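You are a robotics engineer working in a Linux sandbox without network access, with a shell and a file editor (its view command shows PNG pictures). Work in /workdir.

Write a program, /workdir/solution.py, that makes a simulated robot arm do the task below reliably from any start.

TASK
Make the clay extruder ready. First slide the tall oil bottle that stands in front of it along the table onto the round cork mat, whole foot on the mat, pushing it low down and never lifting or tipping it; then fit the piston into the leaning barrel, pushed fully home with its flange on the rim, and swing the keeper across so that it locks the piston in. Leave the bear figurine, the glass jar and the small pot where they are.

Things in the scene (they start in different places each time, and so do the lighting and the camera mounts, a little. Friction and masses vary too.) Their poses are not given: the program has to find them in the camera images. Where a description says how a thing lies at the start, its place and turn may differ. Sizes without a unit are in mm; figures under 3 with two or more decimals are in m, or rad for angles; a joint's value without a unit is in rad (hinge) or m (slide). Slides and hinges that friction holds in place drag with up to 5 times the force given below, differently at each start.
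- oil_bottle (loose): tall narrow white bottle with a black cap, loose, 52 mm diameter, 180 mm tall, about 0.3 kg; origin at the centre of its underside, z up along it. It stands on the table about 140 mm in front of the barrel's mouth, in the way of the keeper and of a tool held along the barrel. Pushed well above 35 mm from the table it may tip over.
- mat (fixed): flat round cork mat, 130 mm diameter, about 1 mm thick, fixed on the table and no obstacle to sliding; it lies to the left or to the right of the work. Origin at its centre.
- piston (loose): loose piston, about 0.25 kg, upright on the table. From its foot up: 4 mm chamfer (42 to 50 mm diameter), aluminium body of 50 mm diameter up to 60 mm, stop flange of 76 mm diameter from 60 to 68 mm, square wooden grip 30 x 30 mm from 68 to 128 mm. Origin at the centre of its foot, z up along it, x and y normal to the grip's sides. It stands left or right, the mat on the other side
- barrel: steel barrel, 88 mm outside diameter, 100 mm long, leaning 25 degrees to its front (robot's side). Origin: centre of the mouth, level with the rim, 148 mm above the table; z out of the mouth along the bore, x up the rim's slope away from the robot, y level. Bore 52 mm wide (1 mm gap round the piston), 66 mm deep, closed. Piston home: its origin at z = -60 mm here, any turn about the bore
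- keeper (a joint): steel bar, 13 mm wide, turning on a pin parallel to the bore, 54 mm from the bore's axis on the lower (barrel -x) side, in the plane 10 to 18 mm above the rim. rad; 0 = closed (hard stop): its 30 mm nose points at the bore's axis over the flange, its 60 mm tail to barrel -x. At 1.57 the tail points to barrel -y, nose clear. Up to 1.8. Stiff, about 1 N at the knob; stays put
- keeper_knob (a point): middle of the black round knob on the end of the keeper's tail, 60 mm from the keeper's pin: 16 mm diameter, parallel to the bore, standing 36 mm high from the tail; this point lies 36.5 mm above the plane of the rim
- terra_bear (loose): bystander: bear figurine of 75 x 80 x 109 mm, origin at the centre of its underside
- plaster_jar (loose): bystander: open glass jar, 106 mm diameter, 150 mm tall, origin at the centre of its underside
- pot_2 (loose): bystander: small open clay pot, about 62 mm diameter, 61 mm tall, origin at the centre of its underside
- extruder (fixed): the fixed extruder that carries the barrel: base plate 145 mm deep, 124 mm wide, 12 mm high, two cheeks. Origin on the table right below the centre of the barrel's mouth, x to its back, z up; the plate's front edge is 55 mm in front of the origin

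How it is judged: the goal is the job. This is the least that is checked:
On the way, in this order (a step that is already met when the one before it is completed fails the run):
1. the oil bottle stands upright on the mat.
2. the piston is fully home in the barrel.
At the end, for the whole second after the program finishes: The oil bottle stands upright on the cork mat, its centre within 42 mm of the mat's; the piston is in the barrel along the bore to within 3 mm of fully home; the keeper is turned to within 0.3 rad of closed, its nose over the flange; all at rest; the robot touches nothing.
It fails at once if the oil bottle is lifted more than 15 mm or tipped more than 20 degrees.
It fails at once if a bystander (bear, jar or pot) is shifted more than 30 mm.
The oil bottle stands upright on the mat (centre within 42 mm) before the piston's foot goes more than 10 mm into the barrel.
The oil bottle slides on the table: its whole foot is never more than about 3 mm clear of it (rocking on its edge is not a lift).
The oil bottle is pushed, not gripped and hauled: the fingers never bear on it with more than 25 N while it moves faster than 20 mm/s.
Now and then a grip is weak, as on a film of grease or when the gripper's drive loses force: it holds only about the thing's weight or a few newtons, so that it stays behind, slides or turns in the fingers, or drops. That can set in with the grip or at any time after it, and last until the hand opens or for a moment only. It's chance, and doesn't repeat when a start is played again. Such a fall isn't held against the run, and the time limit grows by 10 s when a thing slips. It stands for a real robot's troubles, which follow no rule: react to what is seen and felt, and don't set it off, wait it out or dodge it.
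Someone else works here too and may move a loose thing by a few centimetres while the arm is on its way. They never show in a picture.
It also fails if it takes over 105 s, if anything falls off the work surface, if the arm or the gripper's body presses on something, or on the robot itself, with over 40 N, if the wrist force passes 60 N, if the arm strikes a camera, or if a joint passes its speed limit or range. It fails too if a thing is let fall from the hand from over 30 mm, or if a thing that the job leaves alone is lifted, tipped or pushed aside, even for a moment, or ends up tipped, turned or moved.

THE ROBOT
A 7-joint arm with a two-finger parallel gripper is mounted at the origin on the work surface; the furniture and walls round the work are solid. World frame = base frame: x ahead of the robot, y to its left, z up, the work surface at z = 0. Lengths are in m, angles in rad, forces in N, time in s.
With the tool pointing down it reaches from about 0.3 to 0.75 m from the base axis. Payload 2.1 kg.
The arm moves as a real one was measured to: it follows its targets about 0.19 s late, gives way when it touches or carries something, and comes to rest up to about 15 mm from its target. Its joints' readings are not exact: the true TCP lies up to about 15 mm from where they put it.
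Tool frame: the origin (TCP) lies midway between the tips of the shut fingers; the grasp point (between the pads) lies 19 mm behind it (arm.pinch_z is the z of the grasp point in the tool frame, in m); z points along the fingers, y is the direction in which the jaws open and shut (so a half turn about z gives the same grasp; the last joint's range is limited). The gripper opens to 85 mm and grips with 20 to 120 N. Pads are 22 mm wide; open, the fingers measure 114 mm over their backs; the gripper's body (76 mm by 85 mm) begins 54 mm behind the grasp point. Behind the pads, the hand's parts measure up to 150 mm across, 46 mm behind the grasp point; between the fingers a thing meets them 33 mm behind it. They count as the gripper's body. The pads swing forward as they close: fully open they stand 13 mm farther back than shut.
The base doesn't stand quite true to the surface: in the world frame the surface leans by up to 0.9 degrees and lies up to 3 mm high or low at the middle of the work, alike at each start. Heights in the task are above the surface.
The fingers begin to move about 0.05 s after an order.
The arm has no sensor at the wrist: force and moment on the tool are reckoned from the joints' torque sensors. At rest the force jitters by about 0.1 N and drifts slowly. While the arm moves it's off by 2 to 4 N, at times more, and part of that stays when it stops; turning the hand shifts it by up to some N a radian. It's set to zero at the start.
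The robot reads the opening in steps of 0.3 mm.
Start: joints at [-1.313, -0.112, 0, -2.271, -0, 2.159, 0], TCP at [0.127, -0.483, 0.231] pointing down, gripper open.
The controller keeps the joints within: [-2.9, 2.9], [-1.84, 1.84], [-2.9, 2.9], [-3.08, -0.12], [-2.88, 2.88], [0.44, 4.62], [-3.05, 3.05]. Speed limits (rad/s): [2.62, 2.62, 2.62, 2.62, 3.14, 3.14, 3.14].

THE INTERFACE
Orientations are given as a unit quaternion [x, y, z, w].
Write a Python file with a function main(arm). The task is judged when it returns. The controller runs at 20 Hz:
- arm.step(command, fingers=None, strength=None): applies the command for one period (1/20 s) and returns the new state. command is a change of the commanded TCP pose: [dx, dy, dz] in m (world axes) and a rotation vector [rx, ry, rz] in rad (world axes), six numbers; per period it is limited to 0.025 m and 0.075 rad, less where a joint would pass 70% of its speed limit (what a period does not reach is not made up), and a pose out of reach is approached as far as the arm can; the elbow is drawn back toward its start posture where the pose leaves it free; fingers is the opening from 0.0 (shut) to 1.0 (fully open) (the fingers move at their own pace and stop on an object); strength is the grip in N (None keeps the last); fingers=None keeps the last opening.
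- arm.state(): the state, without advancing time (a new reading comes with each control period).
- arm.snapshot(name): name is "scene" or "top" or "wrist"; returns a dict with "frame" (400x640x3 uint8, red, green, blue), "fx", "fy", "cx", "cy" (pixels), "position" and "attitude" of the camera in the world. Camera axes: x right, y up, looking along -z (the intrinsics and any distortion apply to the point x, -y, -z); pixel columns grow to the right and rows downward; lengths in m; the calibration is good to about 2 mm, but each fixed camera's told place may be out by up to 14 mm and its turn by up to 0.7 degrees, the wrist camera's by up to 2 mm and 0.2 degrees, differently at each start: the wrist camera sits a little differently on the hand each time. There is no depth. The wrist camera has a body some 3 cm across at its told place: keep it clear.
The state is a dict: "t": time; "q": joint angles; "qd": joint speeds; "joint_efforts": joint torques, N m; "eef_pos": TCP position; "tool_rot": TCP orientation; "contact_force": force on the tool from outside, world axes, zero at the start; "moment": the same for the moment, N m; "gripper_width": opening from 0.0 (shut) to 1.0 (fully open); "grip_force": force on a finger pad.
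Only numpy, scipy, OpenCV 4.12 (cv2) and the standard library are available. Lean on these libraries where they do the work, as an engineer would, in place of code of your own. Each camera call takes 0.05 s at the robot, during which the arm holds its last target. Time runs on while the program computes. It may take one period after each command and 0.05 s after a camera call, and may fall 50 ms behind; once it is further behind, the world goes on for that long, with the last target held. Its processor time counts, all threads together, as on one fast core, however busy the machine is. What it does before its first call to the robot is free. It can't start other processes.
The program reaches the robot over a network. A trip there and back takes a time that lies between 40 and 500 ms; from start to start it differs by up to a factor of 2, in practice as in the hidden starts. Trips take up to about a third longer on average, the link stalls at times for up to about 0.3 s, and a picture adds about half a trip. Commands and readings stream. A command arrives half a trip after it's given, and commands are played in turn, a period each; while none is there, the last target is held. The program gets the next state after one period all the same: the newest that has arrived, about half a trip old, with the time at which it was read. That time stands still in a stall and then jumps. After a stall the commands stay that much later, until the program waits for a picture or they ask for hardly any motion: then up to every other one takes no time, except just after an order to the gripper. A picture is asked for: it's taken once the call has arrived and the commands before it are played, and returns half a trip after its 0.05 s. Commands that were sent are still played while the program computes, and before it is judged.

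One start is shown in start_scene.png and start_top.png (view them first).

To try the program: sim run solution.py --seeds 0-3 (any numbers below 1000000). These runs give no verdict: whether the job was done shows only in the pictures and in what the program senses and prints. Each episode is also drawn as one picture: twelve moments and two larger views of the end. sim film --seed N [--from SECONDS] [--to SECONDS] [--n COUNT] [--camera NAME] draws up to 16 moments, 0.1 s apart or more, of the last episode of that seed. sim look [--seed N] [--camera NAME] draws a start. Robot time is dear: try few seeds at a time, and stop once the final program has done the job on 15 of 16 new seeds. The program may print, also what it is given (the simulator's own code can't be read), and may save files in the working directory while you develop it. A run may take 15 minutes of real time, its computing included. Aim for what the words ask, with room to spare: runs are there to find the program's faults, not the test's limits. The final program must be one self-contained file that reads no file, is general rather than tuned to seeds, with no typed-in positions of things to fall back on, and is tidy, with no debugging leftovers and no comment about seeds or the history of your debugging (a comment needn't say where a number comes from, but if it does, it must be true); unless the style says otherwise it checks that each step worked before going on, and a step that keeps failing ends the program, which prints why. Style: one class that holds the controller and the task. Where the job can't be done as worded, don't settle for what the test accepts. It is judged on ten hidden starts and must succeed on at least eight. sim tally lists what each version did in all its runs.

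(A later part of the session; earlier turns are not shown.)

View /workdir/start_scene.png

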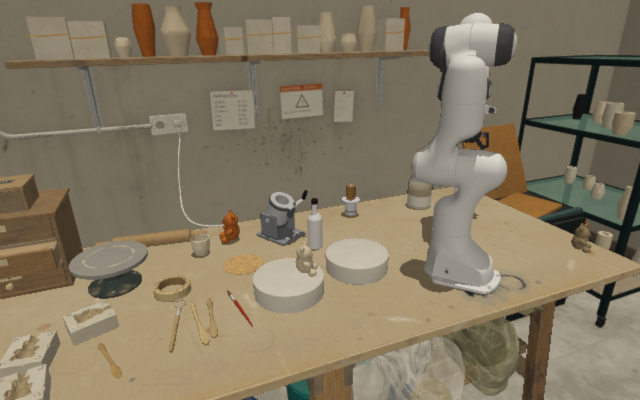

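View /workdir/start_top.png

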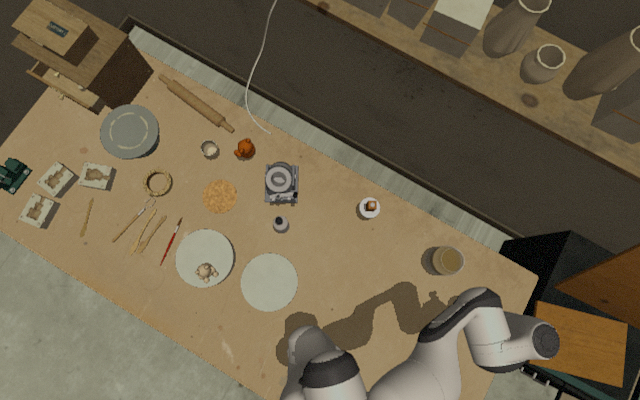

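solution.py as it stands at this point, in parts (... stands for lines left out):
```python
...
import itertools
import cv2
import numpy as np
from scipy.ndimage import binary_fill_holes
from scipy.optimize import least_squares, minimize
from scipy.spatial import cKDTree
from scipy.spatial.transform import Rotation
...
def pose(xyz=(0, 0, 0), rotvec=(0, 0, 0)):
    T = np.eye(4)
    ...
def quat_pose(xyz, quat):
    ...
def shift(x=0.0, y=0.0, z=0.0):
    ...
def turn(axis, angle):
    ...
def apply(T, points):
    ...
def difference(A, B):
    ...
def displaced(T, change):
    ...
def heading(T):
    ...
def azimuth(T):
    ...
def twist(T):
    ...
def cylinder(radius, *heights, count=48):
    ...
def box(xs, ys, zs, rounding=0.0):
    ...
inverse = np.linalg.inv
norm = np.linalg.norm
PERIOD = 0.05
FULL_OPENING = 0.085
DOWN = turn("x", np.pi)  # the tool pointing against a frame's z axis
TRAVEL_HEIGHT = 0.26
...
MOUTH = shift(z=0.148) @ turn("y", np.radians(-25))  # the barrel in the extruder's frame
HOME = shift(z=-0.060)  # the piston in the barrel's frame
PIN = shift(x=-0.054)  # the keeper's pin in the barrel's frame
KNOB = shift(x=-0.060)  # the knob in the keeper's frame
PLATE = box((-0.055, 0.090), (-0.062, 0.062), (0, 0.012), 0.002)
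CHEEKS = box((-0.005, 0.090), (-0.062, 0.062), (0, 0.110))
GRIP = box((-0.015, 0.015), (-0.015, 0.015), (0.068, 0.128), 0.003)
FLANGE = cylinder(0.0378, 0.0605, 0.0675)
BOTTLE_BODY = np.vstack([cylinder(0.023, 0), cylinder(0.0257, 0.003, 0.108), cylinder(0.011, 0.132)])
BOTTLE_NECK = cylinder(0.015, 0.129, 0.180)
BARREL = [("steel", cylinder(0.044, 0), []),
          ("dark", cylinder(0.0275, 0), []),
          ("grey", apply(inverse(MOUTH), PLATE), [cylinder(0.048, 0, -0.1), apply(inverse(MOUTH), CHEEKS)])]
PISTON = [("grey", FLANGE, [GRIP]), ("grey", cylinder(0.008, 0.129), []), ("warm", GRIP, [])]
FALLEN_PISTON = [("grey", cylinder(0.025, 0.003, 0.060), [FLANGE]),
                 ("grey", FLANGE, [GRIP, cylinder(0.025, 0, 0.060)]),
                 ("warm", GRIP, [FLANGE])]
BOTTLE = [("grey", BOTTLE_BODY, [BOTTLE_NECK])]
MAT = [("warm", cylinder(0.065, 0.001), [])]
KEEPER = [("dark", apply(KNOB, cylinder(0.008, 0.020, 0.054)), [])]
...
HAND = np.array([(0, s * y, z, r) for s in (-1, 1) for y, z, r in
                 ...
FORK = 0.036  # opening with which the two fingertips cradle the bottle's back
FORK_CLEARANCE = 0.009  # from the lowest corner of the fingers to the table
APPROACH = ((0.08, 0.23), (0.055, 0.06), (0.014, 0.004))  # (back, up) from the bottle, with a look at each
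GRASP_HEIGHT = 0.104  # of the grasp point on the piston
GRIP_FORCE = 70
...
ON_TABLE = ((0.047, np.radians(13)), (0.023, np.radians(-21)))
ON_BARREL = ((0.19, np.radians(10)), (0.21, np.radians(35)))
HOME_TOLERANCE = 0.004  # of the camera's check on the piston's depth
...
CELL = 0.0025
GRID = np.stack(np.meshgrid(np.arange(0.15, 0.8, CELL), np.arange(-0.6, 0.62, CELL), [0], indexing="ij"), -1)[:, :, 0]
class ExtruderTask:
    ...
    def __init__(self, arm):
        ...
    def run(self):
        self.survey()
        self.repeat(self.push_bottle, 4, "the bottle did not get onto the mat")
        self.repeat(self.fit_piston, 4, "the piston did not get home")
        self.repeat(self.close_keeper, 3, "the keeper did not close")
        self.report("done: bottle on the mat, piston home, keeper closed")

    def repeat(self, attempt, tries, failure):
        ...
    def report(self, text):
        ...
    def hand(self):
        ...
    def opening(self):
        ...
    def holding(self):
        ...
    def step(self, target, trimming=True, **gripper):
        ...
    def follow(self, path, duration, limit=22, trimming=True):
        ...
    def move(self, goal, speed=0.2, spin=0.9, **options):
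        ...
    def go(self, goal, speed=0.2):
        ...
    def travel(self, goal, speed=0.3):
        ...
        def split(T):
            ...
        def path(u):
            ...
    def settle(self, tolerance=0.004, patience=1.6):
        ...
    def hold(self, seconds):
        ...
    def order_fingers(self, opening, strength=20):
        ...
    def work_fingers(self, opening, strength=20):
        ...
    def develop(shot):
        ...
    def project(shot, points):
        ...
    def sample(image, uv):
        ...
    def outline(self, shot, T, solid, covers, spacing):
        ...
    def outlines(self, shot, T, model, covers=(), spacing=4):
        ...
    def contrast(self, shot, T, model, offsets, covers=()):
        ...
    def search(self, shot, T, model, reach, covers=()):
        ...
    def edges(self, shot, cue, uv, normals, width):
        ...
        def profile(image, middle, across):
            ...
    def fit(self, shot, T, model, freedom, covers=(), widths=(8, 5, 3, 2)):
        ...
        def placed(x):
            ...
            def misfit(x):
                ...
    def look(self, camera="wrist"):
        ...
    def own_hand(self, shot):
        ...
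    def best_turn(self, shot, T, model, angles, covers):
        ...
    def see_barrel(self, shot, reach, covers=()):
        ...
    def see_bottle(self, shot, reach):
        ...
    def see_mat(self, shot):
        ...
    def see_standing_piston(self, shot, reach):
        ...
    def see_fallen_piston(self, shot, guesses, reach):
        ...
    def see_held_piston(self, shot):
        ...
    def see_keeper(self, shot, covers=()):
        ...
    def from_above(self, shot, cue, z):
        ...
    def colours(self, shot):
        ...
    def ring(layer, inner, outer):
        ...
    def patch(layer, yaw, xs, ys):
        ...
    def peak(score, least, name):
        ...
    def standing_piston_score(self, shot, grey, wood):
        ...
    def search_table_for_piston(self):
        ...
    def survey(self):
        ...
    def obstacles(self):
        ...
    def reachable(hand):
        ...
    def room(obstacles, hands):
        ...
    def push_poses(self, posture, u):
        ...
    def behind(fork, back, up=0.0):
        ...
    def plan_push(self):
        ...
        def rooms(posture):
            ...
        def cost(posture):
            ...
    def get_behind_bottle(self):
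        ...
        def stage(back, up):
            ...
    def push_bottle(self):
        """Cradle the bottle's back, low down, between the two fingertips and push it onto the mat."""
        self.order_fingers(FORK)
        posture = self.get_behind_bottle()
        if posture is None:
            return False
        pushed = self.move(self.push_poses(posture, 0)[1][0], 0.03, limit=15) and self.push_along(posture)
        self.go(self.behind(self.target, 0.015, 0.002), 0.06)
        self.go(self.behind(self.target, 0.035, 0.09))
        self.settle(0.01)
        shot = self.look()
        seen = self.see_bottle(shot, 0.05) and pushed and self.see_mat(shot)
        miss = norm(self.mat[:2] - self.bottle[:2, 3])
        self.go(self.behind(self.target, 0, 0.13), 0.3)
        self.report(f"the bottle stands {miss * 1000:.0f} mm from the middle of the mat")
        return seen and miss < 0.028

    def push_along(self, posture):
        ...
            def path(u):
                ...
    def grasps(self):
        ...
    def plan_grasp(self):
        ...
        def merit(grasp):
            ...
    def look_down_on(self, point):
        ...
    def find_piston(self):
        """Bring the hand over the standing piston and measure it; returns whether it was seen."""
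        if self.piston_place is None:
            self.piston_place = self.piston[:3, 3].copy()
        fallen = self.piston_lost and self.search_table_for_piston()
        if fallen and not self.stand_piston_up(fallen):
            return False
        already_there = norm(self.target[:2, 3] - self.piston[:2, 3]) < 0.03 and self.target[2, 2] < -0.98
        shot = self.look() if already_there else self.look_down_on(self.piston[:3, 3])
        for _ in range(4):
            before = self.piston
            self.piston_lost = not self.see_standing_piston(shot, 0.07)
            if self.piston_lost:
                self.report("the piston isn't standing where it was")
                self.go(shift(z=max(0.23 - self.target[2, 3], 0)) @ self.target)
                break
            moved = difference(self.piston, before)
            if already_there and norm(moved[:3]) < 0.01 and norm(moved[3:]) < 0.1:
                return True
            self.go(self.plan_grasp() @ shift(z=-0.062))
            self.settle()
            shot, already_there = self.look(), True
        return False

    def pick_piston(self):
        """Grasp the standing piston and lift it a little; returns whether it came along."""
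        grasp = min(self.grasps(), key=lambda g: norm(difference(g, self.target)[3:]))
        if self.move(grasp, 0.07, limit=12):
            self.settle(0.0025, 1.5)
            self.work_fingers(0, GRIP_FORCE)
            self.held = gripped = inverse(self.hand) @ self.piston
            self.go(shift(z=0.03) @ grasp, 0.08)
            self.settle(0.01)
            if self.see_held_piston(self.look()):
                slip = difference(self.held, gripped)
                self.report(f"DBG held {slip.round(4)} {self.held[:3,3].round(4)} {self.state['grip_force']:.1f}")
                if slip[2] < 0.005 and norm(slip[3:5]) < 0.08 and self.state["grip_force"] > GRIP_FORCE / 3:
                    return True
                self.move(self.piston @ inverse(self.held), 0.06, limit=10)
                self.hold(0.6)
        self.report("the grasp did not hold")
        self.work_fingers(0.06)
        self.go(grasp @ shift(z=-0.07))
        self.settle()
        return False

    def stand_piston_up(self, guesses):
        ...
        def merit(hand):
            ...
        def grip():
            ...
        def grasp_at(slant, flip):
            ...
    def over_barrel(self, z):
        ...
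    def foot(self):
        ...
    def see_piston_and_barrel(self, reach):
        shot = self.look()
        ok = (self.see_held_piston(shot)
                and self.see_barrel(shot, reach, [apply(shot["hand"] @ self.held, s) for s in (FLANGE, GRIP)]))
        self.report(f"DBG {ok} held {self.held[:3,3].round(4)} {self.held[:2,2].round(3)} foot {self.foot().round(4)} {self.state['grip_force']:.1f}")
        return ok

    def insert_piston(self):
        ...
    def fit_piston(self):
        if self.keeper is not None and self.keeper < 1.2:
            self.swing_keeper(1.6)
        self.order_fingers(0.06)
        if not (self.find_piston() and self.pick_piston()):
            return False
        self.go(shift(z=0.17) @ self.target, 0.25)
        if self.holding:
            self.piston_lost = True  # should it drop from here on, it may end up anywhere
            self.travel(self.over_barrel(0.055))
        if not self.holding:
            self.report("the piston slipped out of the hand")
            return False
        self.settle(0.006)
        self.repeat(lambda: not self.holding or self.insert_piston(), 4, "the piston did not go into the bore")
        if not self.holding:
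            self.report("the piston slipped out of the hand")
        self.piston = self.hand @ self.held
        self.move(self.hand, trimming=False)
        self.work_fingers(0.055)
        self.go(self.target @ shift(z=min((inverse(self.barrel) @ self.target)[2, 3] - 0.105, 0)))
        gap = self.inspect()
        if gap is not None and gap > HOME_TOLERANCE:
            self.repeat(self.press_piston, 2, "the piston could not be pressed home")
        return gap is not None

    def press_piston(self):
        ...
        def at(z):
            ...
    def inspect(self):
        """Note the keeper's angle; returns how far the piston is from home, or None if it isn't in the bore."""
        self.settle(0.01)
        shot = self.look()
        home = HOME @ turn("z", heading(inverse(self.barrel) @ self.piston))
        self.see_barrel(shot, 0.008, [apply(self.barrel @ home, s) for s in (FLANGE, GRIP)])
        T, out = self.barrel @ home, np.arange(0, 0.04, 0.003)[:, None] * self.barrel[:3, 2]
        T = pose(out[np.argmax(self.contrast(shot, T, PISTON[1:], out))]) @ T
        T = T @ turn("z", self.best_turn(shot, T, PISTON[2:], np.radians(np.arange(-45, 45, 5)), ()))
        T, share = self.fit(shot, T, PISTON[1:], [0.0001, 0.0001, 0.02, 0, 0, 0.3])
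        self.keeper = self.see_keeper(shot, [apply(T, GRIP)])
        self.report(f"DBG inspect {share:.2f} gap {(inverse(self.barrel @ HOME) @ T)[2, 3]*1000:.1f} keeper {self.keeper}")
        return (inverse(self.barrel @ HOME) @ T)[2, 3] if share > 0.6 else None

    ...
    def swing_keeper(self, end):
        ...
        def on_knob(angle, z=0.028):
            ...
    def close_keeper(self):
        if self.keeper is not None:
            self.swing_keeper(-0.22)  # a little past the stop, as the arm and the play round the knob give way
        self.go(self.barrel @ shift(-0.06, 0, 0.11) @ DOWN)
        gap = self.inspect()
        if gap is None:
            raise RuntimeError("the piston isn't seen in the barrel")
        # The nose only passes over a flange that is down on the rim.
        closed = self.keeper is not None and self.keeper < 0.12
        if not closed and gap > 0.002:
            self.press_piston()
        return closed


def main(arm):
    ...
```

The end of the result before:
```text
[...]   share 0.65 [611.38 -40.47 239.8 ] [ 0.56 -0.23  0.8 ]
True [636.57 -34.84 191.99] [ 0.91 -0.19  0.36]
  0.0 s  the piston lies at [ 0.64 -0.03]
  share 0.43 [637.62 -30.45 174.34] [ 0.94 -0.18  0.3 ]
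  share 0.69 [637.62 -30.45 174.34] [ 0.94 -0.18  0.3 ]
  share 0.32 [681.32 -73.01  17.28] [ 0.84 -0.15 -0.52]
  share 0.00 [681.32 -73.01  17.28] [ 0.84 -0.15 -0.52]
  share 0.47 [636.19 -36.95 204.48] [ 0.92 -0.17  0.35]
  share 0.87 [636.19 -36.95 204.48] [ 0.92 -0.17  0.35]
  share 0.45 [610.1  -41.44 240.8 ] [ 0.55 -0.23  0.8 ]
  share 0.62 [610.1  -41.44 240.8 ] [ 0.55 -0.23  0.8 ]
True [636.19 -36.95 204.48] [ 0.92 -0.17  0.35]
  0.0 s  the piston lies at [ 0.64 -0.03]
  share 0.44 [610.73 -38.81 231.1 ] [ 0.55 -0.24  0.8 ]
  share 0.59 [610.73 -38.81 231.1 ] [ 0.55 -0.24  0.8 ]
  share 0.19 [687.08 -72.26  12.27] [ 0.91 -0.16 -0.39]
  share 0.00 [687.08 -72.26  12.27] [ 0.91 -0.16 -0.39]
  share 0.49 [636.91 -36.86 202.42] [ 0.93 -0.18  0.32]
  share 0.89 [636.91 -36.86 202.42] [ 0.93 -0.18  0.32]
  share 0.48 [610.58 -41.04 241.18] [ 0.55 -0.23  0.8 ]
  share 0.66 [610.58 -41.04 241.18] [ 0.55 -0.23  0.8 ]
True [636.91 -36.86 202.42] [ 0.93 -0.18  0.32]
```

```bash
cd /workdir; python3 - <<'E'
import re
s=open('solution.py').read()
def rep(a,b):
    global s
    assert a in s,a
    s=s.replace(a,b)
def between(a,b,new):
    global s
    i=s.index(a);j=s.index(b,i);s=s[:i]+new+s[j:]
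s=re.sub(r'.*DBG.*\n','',s)
rep('''        ok = (self.see_held_piston(shot)
                and self.see_barrel(shot, reach, [apply(shot["hand"] @ self.held, s) for s in (FLANGE, GRIP)]))
        return ok
''','''        return (self.see_held_piston(shot)
                and self.see_barrel(shot, reach, [apply(shot["hand"] @ self.held, s) for s in (FLANGE, GRIP)]))
''')
rep('''        seen = self.see_bottle(shot, 0.05) and pushed and self.see_mat(shot)
''','''        seen = self.see_bottle(shot, 0.05)
        if pushed:
            self.see_mat(shot)
''')
between("        already_there = norm(","    def pick_piston",'''        close = norm(difference(self.target, self.plan_grasp())[:3]) < 0.085
        shot = self.look() if close else self.look_down_on(self.piston[:3, 3])
        for _ in range(4):
            before = self.piston
            self.piston_lost = not self.see_standing_piston(shot, 0.07)
            if self.piston_lost:
                self.report("the piston isn't standing where it was")
                self.go(shift(z=max(0.23 - self.target[2, 3], 0)) @ self.target)
                break
            moved = difference(self.piston, before)
            if close and norm(moved[:3]) < 0.01 and norm(moved[3:]) < 0.1:
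                return True
            self.go(self.plan_grasp() @ shift(z=-0.062))
            self.settle()
            shot, close = self.look(), True
        return False

''')
rep("self.go(shift(z=0.17) @ self.target, 0.25)","self.go(shift(z=0.185) @ self.target, 0.25)")
rep("self.travel(self.over_barrel(0.055))","self.travel(self.over_barrel(0.062))")
rep("self.repeat(self.fit_piston, 4,","self.repeat(self.fit_piston, 5,")
rep('''        return (inverse(self.barrel @ HOME) @ T)[2, 3] if share > 0.6 else None
''','''        if share < 0.6:
            self.report("the piston isn't seen in the bore")
            return None
        gap = (inverse(self.barrel @ HOME) @ T)[2, 3]
        keeper = "isn't seen" if self.keeper is None else f"is at {self.keeper:.2f} rad"
        self.report(f"the piston is {gap * 1000:.1f} mm from home and the keeper {keeper}")
        return gap
''')
rep('''        if gap is None:
            raise RuntimeError("the piston isn't seen in the barrel")
''','''        if gap is None:
            return False
''')
open('solution.py','w').write(s)
E
cat solution.py; awk 'length>120{print FILENAME": "FNR}' solution.py
```

```text
"""Make the clay extruder ready: push the oil bottle onto the mat, fit the piston, close the keeper.

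The top camera gives the rough layout. Whatever is touched is measured again with the wrist
camera, relative to the hand, by fitting the outline of its known shape to the picture.
Poses are 4x4 matrices; units are m, rad, N and s.
"""
import itertools

import cv2
import numpy as np
from scipy.ndimage import binary_fill_holes
from scipy.optimize import least_squares, minimize
from scipy.spatial import cKDTree
from scipy.spatial.transform import Rotation

cv2.setNumThreads(1)


def pose(xyz=(0, 0, 0), rotvec=(0, 0, 0)):
    T = np.eye(4)
    T[:3, :3] = Rotation.from_rotvec(rotvec).as_matrix()
    T[:3, 3] = xyz
    return T


def quat_pose(xyz, quat):
    return pose(xyz, Rotation.from_quat(quat).as_rotvec())


def shift(x=0.0, y=0.0, z=0.0):
    return pose((x, y, z))


def turn(axis, angle):
    return pose(rotvec=np.eye(3)["xyz".index(axis)] * angle)


def apply(T, points):
    return np.asarray(points, float) @ T[:3, :3].T + T[:3, 3]


def difference(A, B):
    """Translation and rotation vector, in world axes, that lead from pose B to pose A."""
    return np.r_[A[:3, 3] - B[:3, 3], Rotation.from_matrix(A[:3, :3] @ B[:3, :3].T).as_rotvec()]


def displaced(T, change):
    """The pose that lies `change` (as from `difference`) away from T."""
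    moved = pose(T[:3, 3] + change[:3], change[3:])
    moved[:3, :3] = moved[:3, :3] @ T[:3, :3]
    return moved


def heading(T):
    return np.arctan2(T[1, 0], T[0, 0])


def azimuth(T):
    return np.arctan2(T[1, 3], T[0, 3])


def twist(T):
    """How far a pose of the hand is turned from having its camera toward the base."""
    return heading(turn("z", -azimuth(T)) @ T)


def cylinder(radius, *heights, count=48):
    a = np.linspace(0, 2 * np.pi, count, endpoint=False)
    return np.vstack([np.c_[radius * np.cos(a), radius * np.sin(a), np.full(count, z)] for z in heights])


def box(xs, ys, zs, rounding=0.0):
    """Corners of a box; `rounding` is the radius of its edges."""
    inner = [(low + rounding, high - rounding) for low, high in (xs, ys, zs)]
    ball = np.array([d for d in itertools.product((-1, 0, 1), repeat=3) if any(d)], float)
    ball *= rounding / np.linalg.norm(ball, axis=1, keepdims=True)
    return (np.array(list(itertools.product(*inner)))[:, None] + ball).reshape(-1, 3)


inverse = np.linalg.inv
norm = np.linalg.norm

PERIOD = 0.05
FULL_OPENING = 0.085
DOWN = turn("x", np.pi)  # the tool pointing against a frame's z axis
TRAVEL_HEIGHT = 0.26

# The things. A model lists (cue, convex solid, solids of the same thing that hide it).
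MOUTH = shift(z=0.148) @ turn("y", np.radians(-25))  # the barrel in the extruder's frame
HOME = shift(z=-0.060)  # the piston in the barrel's frame
PIN = shift(x=-0.054)  # the keeper's pin in the barrel's frame
KNOB = shift(x=-0.060)  # the knob in the keeper's frame
PLATE = box((-0.055, 0.090), (-0.062, 0.062), (0, 0.012), 0.002)
CHEEKS = box((-0.005, 0.090), (-0.062, 0.062), (0, 0.110))
GRIP = box((-0.015, 0.015), (-0.015, 0.015), (0.068, 0.128), 0.003)
FLANGE = cylinder(0.0378, 0.0605, 0.0675)
BOTTLE_BODY = np.vstack([cylinder(0.023, 0), cylinder(0.0257, 0.003, 0.108), cylinder(0.011, 0.132)])
BOTTLE_NECK = cylinder(0.015, 0.129, 0.180)
BARREL = [("steel", cylinder(0.044, 0), []),
          ("dark", cylinder(0.0275, 0), []),
          ("grey", apply(inverse(MOUTH), PLATE), [cylinder(0.048, 0, -0.1), apply(inverse(MOUTH), CHEEKS)])]
PISTON = [("grey", FLANGE, [GRIP]), ("grey", cylinder(0.008, 0.129), []), ("warm", GRIP, [])]
FALLEN_PISTON = [("grey", cylinder(0.025, 0.003, 0.060), [FLANGE]),
                 ("grey", FLANGE, [GRIP, cylinder(0.025, 0, 0.060)]),
                 ("warm", GRIP, [FLANGE])]
BOTTLE = [("grey", BOTTLE_BODY, [BOTTLE_NECK])]
MAT = [("warm", cylinder(0.065, 0.001), [])]
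KEEPER = [("dark", apply(KNOB, cylinder(0.008, 0.020, 0.054)), [])]

# The hand as spheres (x, y, z, radius) in the tool frame: fingers, knuckles, body, camera, wrist and its bulge.
HAND = np.array([(0, s * y, z, r) for s in (-1, 1) for y, z, r in
                 ((0.024, -0.010, 0.013), (0.028, -0.032, 0.015), (0.045, -0.060, 0.020), (0.045, -0.085, 0.022))]
                + [(0, 0, -0.105, 0.045), (0, 0, -0.140, 0.043), (-0.074, 0, -0.142, 0.022), (0, 0, -0.175, 0.045),
                   (0, 0, -0.205, 0.048), (0, 0, -0.250, 0.055), (0.047, 0.047, -0.200, 0.025)])
FORK = 0.036  # opening with which the two fingertips cradle the bottle's back
FORK_CLEARANCE = 0.009  # from the lowest corner of the fingers to the table
APPROACH = ((0.08, 0.23), (0.055, 0.06), (0.014, 0.004))  # (back, up) from the bottle, with a look at each
GRASP_HEIGHT = 0.104  # of the grasp point on the piston
GRIP_FORCE = 70
# How a fallen piston rests, as (height of the grasp point, slope up toward the grip): on foot and
# flange, on flange and grip, or across the barrel's mouth.
ON_TABLE = ((0.047, np.radians(13)), (0.023, np.radians(-21)))
ON_BARREL = ((0.19, np.radians(10)), (0.21, np.radians(35)))
HOME_TOLERANCE = 0.004  # of the camera's check on the piston's depth

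# The part of the table that is searched in the top picture.
CELL = 0.0025
GRID = np.stack(np.meshgrid(np.arange(0.15, 0.8, CELL), np.arange(-0.6, 0.62, CELL), [0], indexing="ij"), -1)[:, :, 0]


class ExtruderTask:
    """The arm's controller and the job."""

    def __init__(self, arm):
        self.arm = arm
        self.state = arm.state()
        self.target = self.sent = self.hand
        self.trail = [self.target] * 14  # the latest targets, which the arm is still following
        self.trim = np.zeros(6)  # added to the target to make up for friction and sag
        self.barrel = self.bottle = self.piston = None  # poses in the world
        self.mat = self.clutter = None  # points in the world
        self.offset = None  # from where the top camera puts things to where the hand finds them
        self.mount = None  # the wrist camera in the tool frame
        self.held = None  # the piston in the tool frame
        self.keeper = None  # its angle
        self.piston_place = None  # where the piston stood
        self.piston_lost = False

    def run(self):
        self.survey()
        self.repeat(self.push_bottle, 4, "the bottle did not get onto the mat")
        self.repeat(self.fit_piston, 5, "the piston did not get home")
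        self.repeat(self.close_keeper, 3, "the keeper did not close")
        self.report("done: bottle on the mat, piston home, keeper closed")

    def repeat(self, attempt, tries, failure):
        if not any(attempt() for _ in range(tries)):
            raise RuntimeError(f"{failure} in {tries} tries")

    def report(self, text):
        print(f"{self.state['t']:5.1f} s  {text}")

    # ---------------------------------------------------------------- motion

    @property
    def hand(self):
        return quat_pose(self.state["eef_pos"], self.state["tool_rot"])

    @property
    def opening(self):
        return self.state["gripper_width"] * FULL_OPENING

    @property
    def holding(self):
        """Whether the fingers are as far apart as the piston's grip is wide."""
        return 0.026 < self.opening < 0.036

    def step(self, target, trimming=True, **gripper):
        """One period toward the target. The trim integrates the arm's distance from its recent trail."""
        self.target = target
        self.trail = self.trail[1:] + [target]
        if trimming:
            hand = self.hand
            late = np.array(self.trail[:9])
            error = difference(late[np.argmin(np.sum((late - hand) ** 2 * [0.02, 0.02, 0.02, 1], axis=(1, 2)))], hand)
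            error = np.clip(error, -np.repeat([0.004, 0.015], 3), np.repeat([0.004, 0.015], 3))
            limit = np.repeat([0.018, 0.05], 3)
            self.trim = np.clip(self.trim + 0.08 * error, -limit, limit)
        command = difference(displaced(target, self.trim), self.sent)
        command /= max(1, norm(command[:3]) / 0.024, norm(command[3:]) / 0.07)
        self.sent = displaced(self.sent, command)
        self.state = self.arm.step(command, **gripper)

    def follow(self, path, duration, limit=22, trimming=True):
        """Follow path(0..1). Stops and returns False if the force on the tool changes by more than `limit`."""
        rate = np.convolve(np.ones(int(duration / PERIOD) + 1), np.ones(8))
        rest = force = self.state["contact_force"]
        for u in np.cumsum(rate) / rate.sum():
            self.step(path(min(u, 1)), trimming)
            force = 0.6 * force + 0.4 * self.state["contact_force"]
            if norm(force - rest) > limit:
                self.step(self.hand, trimming=False)
                return False
        return True

    def move(self, goal, speed=0.2, spin=0.9, **options):
        """Move in a straight line."""
        start = self.target
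        change = difference(goal, start)
        duration = max(norm(change[:3]) / speed, norm(change[3:]) / spin)
        return self.follow(lambda u: displaced(start, u * change), duration, **options)

    def go(self, goal, speed=0.2):
        """A straight move that should meet nothing."""
        if not self.move(goal, speed):
            raise RuntimeError("the arm ran into something")

    def travel(self, goal, speed=0.3):
        """Swing round the base to a pose above the things, turning the wrist the way that it has room to."""
        def split(T):
            lean = difference(turn("z", -azimuth(T)) @ T, turn("z", twist(T)) @ DOWN)[3:]
            return np.r_[azimuth(T), twist(T), norm(T[:2, 3]), T[2, 3], lean]

        def path(u):
            swing, spin, radius, z, *lean = start + u * change
            z += max(TRAVEL_HEIGHT - z, 0) * min(1, 5 * u, 5 - 5 * u)
            return turn("z", swing) @ pose((radius, 0, z), lean) @ turn("z", spin) @ DOWN

        start = split(self.target)
        change = split(goal) - start
        distance = norm([change[0] * (start[2] + change[2] / 2), change[2], change[3]])
        angle = np.hypot(max(abs(change[1]), abs(change[0] + change[1])), norm(change[4:]))
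        if not self.follow(path, max(distance / speed, angle / 1.1), limit=30):
            raise RuntimeError("the arm ran into something")

    def settle(self, tolerance=0.004, patience=1.6):
        """Wait until the hand has all but come to rest at its target."""
        states = []
        for _ in range(round(patience / PERIOD)):
            self.step(self.target)
            states = states[-3:] + [self.state]
            error = difference(self.target, self.hand)
            elapsed = states[-1]["t"] - states[0]["t"]
            slow = elapsed > 0.1 and norm(states[-1]["eef_pos"] - states[0]["eef_pos"]) < 0.02 * elapsed
            if slow and norm(error[:3]) < tolerance and norm(error[3:]) < 6 * tolerance:
                break
        else:
            if slow and (norm(error[:3]) > 0.015 or norm(error[3:]) > 0.08):
                # The robot has cut commands short at a joint's speed limit: send what is missing again.
                self.sent = displaced(self.sent, -error)
                self.hold(1.2)

    def hold(self, seconds):
        for _ in range(round(seconds / PERIOD)):
            self.step(self.target, trimming=False)

    def order_fingers(self, opening, strength=20):
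        self.step(self.target, False, fingers=opening / FULL_OPENING, strength=strength)

    def work_fingers(self, opening, strength=20):
        """Open or shut the fingers and wait until they have stopped."""
        self.order_fingers(opening, strength)
        began = self.state["t"]
        since, width = began, self.opening
        while self.state["t"] - began < 0.6 or self.state["t"] - since < 0.14:
            self.step(self.target, trimming=False)
            if abs(self.opening - width) > 0.0005:
                since, width = self.state["t"], self.opening

    # ---------------------------------------------------------------- vision

    @staticmethod
    def develop(shot):
        """Add the camera's pose and the cues, each high inside the things that it stands for.

        The ratio of red to blue tells metal, table and wood apart, in light and in shadow alike.
        """
        rgb = cv2.GaussianBlur(shot["frame"].astype(np.float32), (0, 0), 0.7) + 4
        red, blue = np.log(rgb[..., 0]), np.log(rgb[..., 2])
        shot.update(camera=quat_pose(shot["position"], shot["attitude"]), rgb=rgb,
                    warm=red - blue, grey=blue - red, steel=blue - 0.5 * red, dark=-0.5 * red)
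        return shot

    @staticmethod
    def project(shot, points):
        p = (points - shot["camera"][:3, 3]) @ shot["camera"][:3, :3]
        depth = np.maximum(-p[..., 2], 0.005)
        return np.stack([shot["cx"] + shot["fx"] * p[..., 0] / depth,
                         shot["cy"] - shot["fy"] * p[..., 1] / depth], -1)

    @staticmethod
    def sample(image, uv):
        """Values at pixel positions (rows x columns x 2); NaN outside the picture."""
        return cv2.remap(image, uv.astype(np.float32), None, cv2.INTER_LINEAR, borderValue=(np.nan,) * 3)

    def outline(self, shot, T, solid, covers, spacing):
        """Points of a convex solid on its visible outline at pose T, and the outward normals in the picture."""
        uv = self.project(shot, apply(T, solid))
        hull = cv2.convexHull(uv.astype(np.float32), returnPoints=False).ravel()
        hull = np.r_[hull, hull[0]]
        sides = np.diff(uv[hull], axis=0)
        along = np.r_[0, np.cumsum(norm(sides, axis=1))]
        stations = np.linspace(0, along[-1], int(np.clip(along[-1] / spacing, 12, 300)), endpoint=False)
        points = np.stack([np.interp(stations, along, solid[hull, k]) for k in range(3)], -1)
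        sides = sides[np.searchsorted(along, stations, side="right") - 1]
        normals = np.c_[sides[:, 1], -sides[:, 0]] / norm(sides, axis=1, keepdims=True)
        uv = self.project(shot, apply(T, points))
        seen = np.all((uv > 3) & (uv < np.array(shot["frame"].shape[1::-1]) - 4), axis=1)
        for cover in covers:
            polygon = cv2.convexHull(self.project(shot, cover).astype(np.float32))
            seen &= np.array([cv2.pointPolygonTest(polygon, tuple(p), True) < -3 for p in uv.tolist()])
        return points[seen], normals[seen]

    def outlines(self, shot, T, model, covers=(), spacing=4):
        """(cue, points, normals) for each part of a model; `covers` are solids in the world that hide it."""
        parts = [(cue, *self.outline(shot, T, solid, [*covers, *(apply(T, c) for c in own)], spacing))
                 for cue, solid, own in model]
        return [part for part in parts if len(part[1])]

    def contrast(self, shot, T, model, offsets, covers=()):
        """How well the model's outline matches edges in the picture (0 to 1), for each offset from T."""
        scores = [np.zeros((len(offsets), 1))]
        for cue, points, normals in self.outlines(shot, T, model, covers, spacing=8):
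            uv = self.project(shot, apply(T, points) + offsets[:, None])
< truncated lines 325-700 >
...06) or norm(self.bottle[:2, 3] - before) > 0.012:
                self.report("the bottle has been moved")
                self.go(self.behind(self.target, 0, 0.2))
                return None
        return posture

    def push_bottle(self):
        """Cradle the bottle's back, low down, between the two fingertips and push it onto the mat."""
        self.order_fingers(FORK)
        posture = self.get_behind_bottle()
        if posture is None:
            return False
        pushed = self.move(self.push_poses(posture, 0)[1][0], 0.03, limit=15) and self.push_along(posture)
        self.go(self.behind(self.target, 0.015, 0.002), 0.06)
        self.go(self.behind(self.target, 0.035, 0.09))
        self.settle(0.01)
        shot = self.look()
        seen = self.see_bottle(shot, 0.05)
        if pushed:
            self.see_mat(shot)
        miss = norm(self.mat[:2] - self.bottle[:2, 3])
        self.go(self.behind(self.target, 0, 0.13), 0.3)
        self.report(f"the bottle stands {miss * 1000:.0f} mm from the middle of the mat")
        return seen and miss < 0.028

    def push_along(self, posture):
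        """Push in stretches; between them, check that the bottle came along and correct height and aim."""
        grid = np.linspace(0, 1, 101)
        places, hands = self.push_poses(posture, grid)
        lengths = np.r_[0, np.cumsum(norm(np.diff(places, axis=0), axis=1))]
        near = max(lengths[-1] - 0.08, 0)
        stops = [*np.linspace(0, near, int(np.ceil(near / 0.16)) + 1), lengths[-1]]
        correction = wanted = np.zeros(3)
        for start, stop in zip(stops, stops[1:]):
            def path(u):
                index = np.interp(start + u * (stop - start), lengths, np.arange(len(grid)))
                i = min(int(index), len(grid) - 2)
                on_path = displaced(hands[i], (index - i) * difference(hands[i + 1], hands[i]))
                return pose(correction + (wanted - correction) * (u, u, min(1, 4 * u))) @ on_path

            if not self.follow(path, (stop - start) / 0.07, limit=16):
                self.report("the push met with resistance")
                return False
            correction = wanted
            expected = places[np.argmin(abs(lengths - stop))] + correction
            self.bottle[:3, 3] = expected
            if stop == stops[-1]:
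                break
            self.settle()
            shot = self.look()
            if not self.see_bottle(shot, 0.02) or norm(self.bottle[:2, 3] - expected[:2]) > 0.015:
                self.report("the bottle did not come along")
                return False
            wanted = correction + (0, 0, self.bottle[2, 3] - expected[2])
            if stop == near and self.see_mat(shot):
                wanted[:2] = (self.mat - places[-1] - self.bottle[:3, 3] + expected)[:2]
        return True

    # ---------------------------------------------------------------- the piston

    def grasps(self):
        """The four grasps from above on the standing piston."""
        return [self.piston @ turn("z", k * np.pi / 2) @ shift(z=GRASP_HEIGHT + self.arm.pinch_z) @ DOWN
                for k in range(4)]

    def plan_grasp(self):
        """The grasp that suits the wrist, across whichever pair of sides leaves the fingers more room."""
        obstacles = cKDTree(self.obstacles()[:, :2])

        def merit(grasp):
            strain = abs(twist(grasp) - np.pi / 4)
            room = obstacles.query(apply(grasp, [(0, -0.07, 0), (0, 0.07, 0)])[:, :2])[0].min()
            return min(room, 0.04) - 0.003 * strain - (strain > np.pi / 2)

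        return max(self.grasps(), key=merit)

    def look_down_on(self, point):
        above = shift(*point[:2], max(0.23, point[2] + 0.13))
        self.travel(above @ turn("z", azimuth(above) + 0.6) @ DOWN)
        self.settle(0.01)
        return self.look()

    def find_piston(self):
        """Bring the hand over the standing piston and measure it; returns whether it was seen."""
        if self.piston_place is None:
            self.piston_place = self.piston[:3, 3].copy()
        fallen = self.piston_lost and self.search_table_for_piston()
        if fallen and not self.stand_piston_up(fallen):
            return False
        close = norm(difference(self.target, self.plan_grasp())[:3]) < 0.085
        shot = self.look() if close else self.look_down_on(self.piston[:3, 3])
        for _ in range(4):
            before = self.piston
            self.piston_lost = not self.see_standing_piston(shot, 0.07)
            if self.piston_lost:
                self.report("the piston isn't standing where it was")
                self.go(shift(z=max(0.23 - self.target[2, 3], 0)) @ self.target)
                break
            moved = difference(self.piston, before)
            if close and norm(moved[:3]) < 0.01 and norm(moved[3:]) < 0.1:
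                return True
            self.go(self.plan_grasp() @ shift(z=-0.062))
            self.settle()
            shot, close = self.look(), True
        return False

    def pick_piston(self):
        """Grasp the standing piston and lift it a little; returns whether it came along."""
        grasp = min(self.grasps(), key=lambda g: norm(difference(g, self.target)[3:]))
        if self.move(grasp, 0.07, limit=12):
            self.settle(0.0025, 1.5)
            self.work_fingers(0, GRIP_FORCE)
            self.held = gripped = inverse(self.hand) @ self.piston
            self.go(shift(z=0.03) @ grasp, 0.08)
            self.settle(0.01)
            if self.see_held_piston(self.look()):
                slip = difference(self.held, gripped)
                if slip[2] < 0.005 and norm(slip[3:5]) < 0.08 and self.state["grip_force"] > GRIP_FORCE / 3:
                    return True
                self.move(self.piston @ inverse(self.held), 0.06, limit=10)
                self.hold(0.6)
        self.report("the grasp did not hold")
        self.work_fingers(0.06)
        self.go(grasp @ shift(z=-0.07))
        self.settle()
        return False

    def stand_piston_up(self, guesses):
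        """Take the fallen piston by its grip, aslant, and set it on its foot where it stood before."""
        bottle = apply(self.bottle, cylinder(0.026, *np.linspace(0.02, 0.18, 7), count=12))
        obstacles = cKDTree(np.vstack([self.obstacles(), bottle]))

        def merit(hand):
            awkward = not (self.reachable(hand) and self.reachable(shift(z=0.1) @ hand))
            room = self.room(obstacles, [hand, hand @ shift(z=-0.05)])
            return min(room, 0.025) - 0.003 * abs(twist(hand)) - awkward

        def grip():
            point = apply(self.piston, (0, 0, GRASP_HEIGHT))
            return np.r_[point[:2], max(point[2], self.bottle[2, 3] + 0.03)]

        def grasp_at(slant, flip):
            x, y, z = self.piston[:3, 2]
            lean = max(np.arccos(z) - slant, 0)
            return (pose(grip(), (0, 0, np.arctan2(y, x))) @ turn("y", lean) @ turn("z", flip)
                    @ shift(z=self.arm.pinch_z) @ DOWN)

        if not self.see_fallen_piston(self.look_down_on(apply(guesses[-1], (0, 0, 0.075))), guesses, 0.04):
            self.report("the fallen piston isn't seen")
            return False
        slant, flip = max(itertools.product(np.radians((50, 60, 70)), (0, np.pi)),
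                          key=lambda way: merit(grasp_at(*way)) - 0.01 * way[0])
        if merit(grasp_at(slant, flip)) < -0.01:
            raise RuntimeError("the piston lies where the hand can't get at it")
        self.travel(shift(z=0.1) @ grasp_at(slant, flip) @ shift(z=-0.06))
        self.go(grasp_at(slant, flip) @ shift(z=-0.06))
        self.settle()
        self.see_fallen_piston(self.look(), [self.piston], 0.015)
        if self.move(grasp_at(slant, flip), 0.07, limit=12):
            self.settle(0.003, 1.0)
            self.work_fingers(0, GRIP_FORCE)
            self.held = inverse(self.hand) @ self.piston
        self.go(shift(z=max(0.24 - self.target[2, 3], 0.07)) @ self.target, 0.25)
        if not 0.026 < self.opening < 0.045:
            self.report("the fallen piston did not come along")
            self.work_fingers(0.06)
            return False

        place = shift(*self.piston_place[:2], self.bottle[2, 3])
        setdown = max((place @ turn("z", yaw) @ inverse(self.held) for yaw in np.radians(np.arange(0, 360, 15))),
                      key=lambda hand: merit(hand) - 0.003 * abs(twist(hand) - twist(self.target)))
        self.travel(shift(z=0.17) @ setdown)
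        self.go(shift(z=0.025) @ setdown, 0.25)
        self.move(shift(z=-0.012) @ setdown, 0.04, limit=9)
        self.hold(0.5)
        self.move(self.hand, trimming=False)
        self.work_fingers(0.06)
        self.go(self.target @ shift(z=-0.06))
        self.go(shift(z=0.1) @ self.target)
        self.piston = place
        return True

    def over_barrel(self, z):
        """The hand's pose that puts the piston's foot at z on the bore's axis, jaws up and down the slope."""
        spin = np.pi / 2 - heading(inverse(self.held))
        return self.barrel @ shift(z=z) @ turn("z", spin) @ inverse(self.held)

    def foot(self):
        """Where the held piston's foot is in the barrel's frame."""
        return (inverse(self.barrel) @ self.hand @ self.held)[:3, 3]

    def see_piston_and_barrel(self, reach):
        shot = self.look()
        return (self.see_held_piston(shot)
                and self.see_barrel(shot, reach, [apply(shot["hand"] @ self.held, s) for s in (FLANGE, GRIP)]))

    def insert_piston(self):
        """Line the held piston up with the bore and push it home; returns whether it went in."""
        if self.see_piston_and_barrel(0.025):
            self.move(self.over_barrel(0.014), 0.04, limit=14)
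            self.settle(0.002, 1.2)
            if self.see_piston_and_barrel(0.006):
                if norm(self.foot()[:2]) > 0.0025:
                    self.move(self.over_barrel(0.008), 0.02, limit=14)
                    self.settle(0.0015, 1.2)
                if self.move(self.over_barrel(-0.012), 0.025, limit=18):
                    self.move(self.over_barrel(-0.078), 0.04, limit=16, trimming=False)
                    self.hold(0.5)
                if self.foot()[2] < -0.03:
                    return True
        if self.holding:
            self.report("the piston did not go in")
            self.go(self.target @ shift(z=-0.04), 0.08)
            self.go(self.over_barrel(0.05), 0.08)
            self.settle()
        return False

    def fit_piston(self):
        if self.keeper is not None and self.keeper < 1.2:
            self.swing_keeper(1.6)
        self.order_fingers(0.06)
        if not (self.find_piston() and self.pick_piston()):
            return False
        self.go(shift(z=0.185) @ self.target, 0.25)
        if self.holding:
            self.piston_lost = True  # should it drop from here on, it may end up anywhere
            self.travel(self.over_barrel(0.062))
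        if not self.holding:
            self.report("the piston slipped out of the hand")
            return False
        self.settle(0.006)
        self.repeat(lambda: not self.holding or self.insert_piston(), 4, "the piston did not go into the bore")
        if not self.holding:
            self.report("the piston slipped out of the hand")
        self.piston = self.hand @ self.held
        self.move(self.hand, trimming=False)
        self.work_fingers(0.055)
        self.go(self.target @ shift(z=min((inverse(self.barrel) @ self.target)[2, 3] - 0.105, 0)))
        gap = self.inspect()
        if gap is not None and gap > HOME_TOLERANCE:
            self.repeat(self.press_piston, 2, "the piston could not be pressed home")
        return gap is not None

    def press_piston(self):
        """Push a piston that sticks in the bore home with the shut fingers."""
        def at(z):
            return self.barrel @ shift(z=z) @ turn("z", np.pi / 2) @ DOWN

        self.go(at(0.14))
        self.work_fingers(0)
        self.move(at(0.045), 0.04, limit=25, trimming=False)
        self.hold(0.5)
        self.go(at(0.13), 0.1)
        self.work_fingers(0.055)
        gap = self.inspect()
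        return gap is not None and gap <= HOME_TOLERANCE

    def inspect(self):
        """Note the keeper's angle; returns how far the piston is from home, or None if it isn't in the bore."""
        self.settle(0.01)
        shot = self.look()
        home = HOME @ turn("z", heading(inverse(self.barrel) @ self.piston))
        self.see_barrel(shot, 0.008, [apply(self.barrel @ home, s) for s in (FLANGE, GRIP)])
        T, out = self.barrel @ home, np.arange(0, 0.04, 0.003)[:, None] * self.barrel[:3, 2]
        T = pose(out[np.argmax(self.contrast(shot, T, PISTON[1:], out))]) @ T
        T = T @ turn("z", self.best_turn(shot, T, PISTON[2:], np.radians(np.arange(-45, 45, 5)), ()))
        T, share = self.fit(shot, T, PISTON[1:], [0.0001, 0.0001, 0.02, 0, 0, 0.3])
        self.keeper = self.see_keeper(shot, [apply(T, GRIP)])
        if share < 0.6:
            self.report("the piston isn't seen in the bore")
            return None
        gap = (inverse(self.barrel @ HOME) @ T)[2, 3]
        keeper = "isn't seen" if self.keeper is None else f"is at {self.keeper:.2f} rad"
        self.report(f"the piston is {gap * 1000:.1f} mm from home and the keeper {keeper}")
        return gap

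    # ---------------------------------------------------------------- the keeper

    def swing_keeper(self, end):
        """Take the knob loosely between the pads and lead it round the pin to the angle `end`."""
        def on_knob(angle, z=0.028):
            return self.barrel @ PIN @ turn("z", angle) @ KNOB @ shift(z=z) @ DOWN

        start = self.keeper
        self.order_fingers(0.046)
        self.go(on_knob(start, 0.085))
        self.settle(0.005, 0.8)
        if self.move(on_knob(start), 0.07, limit=12):
            self.settle(0.004, 0.8)
            self.order_fingers(0.020)
            self.follow(lambda u: on_knob(start + u * (end - start)), abs(end - start) / 0.55, limit=20)
            self.hold(0.6)
            self.move(self.hand, trimming=False)
            self.work_fingers(0.05)
            self.keeper = end
        self.go(self.target @ shift(z=-0.07))

    def close_keeper(self):
        if self.keeper is not None:
            self.swing_keeper(-0.22)  # a little past the stop, as the arm and the play round the knob give way
        self.go(self.barrel @ shift(-0.06, 0, 0.11) @ DOWN)
        gap = self.inspect()
        if gap is None:
            return False
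        # The nose only passes over a flange that is down on the rim.
        closed = self.keeper is not None and self.keeper < 0.12
        if not closed and gap > 0.002:
            self.press_piston()
        return closed


def main(arm):
    task = ExtruderTask(arm)
    try:
        task.run()
    except RuntimeError as failure:
        task.report(f"stopped: {failure}")
solution.py: 691
```

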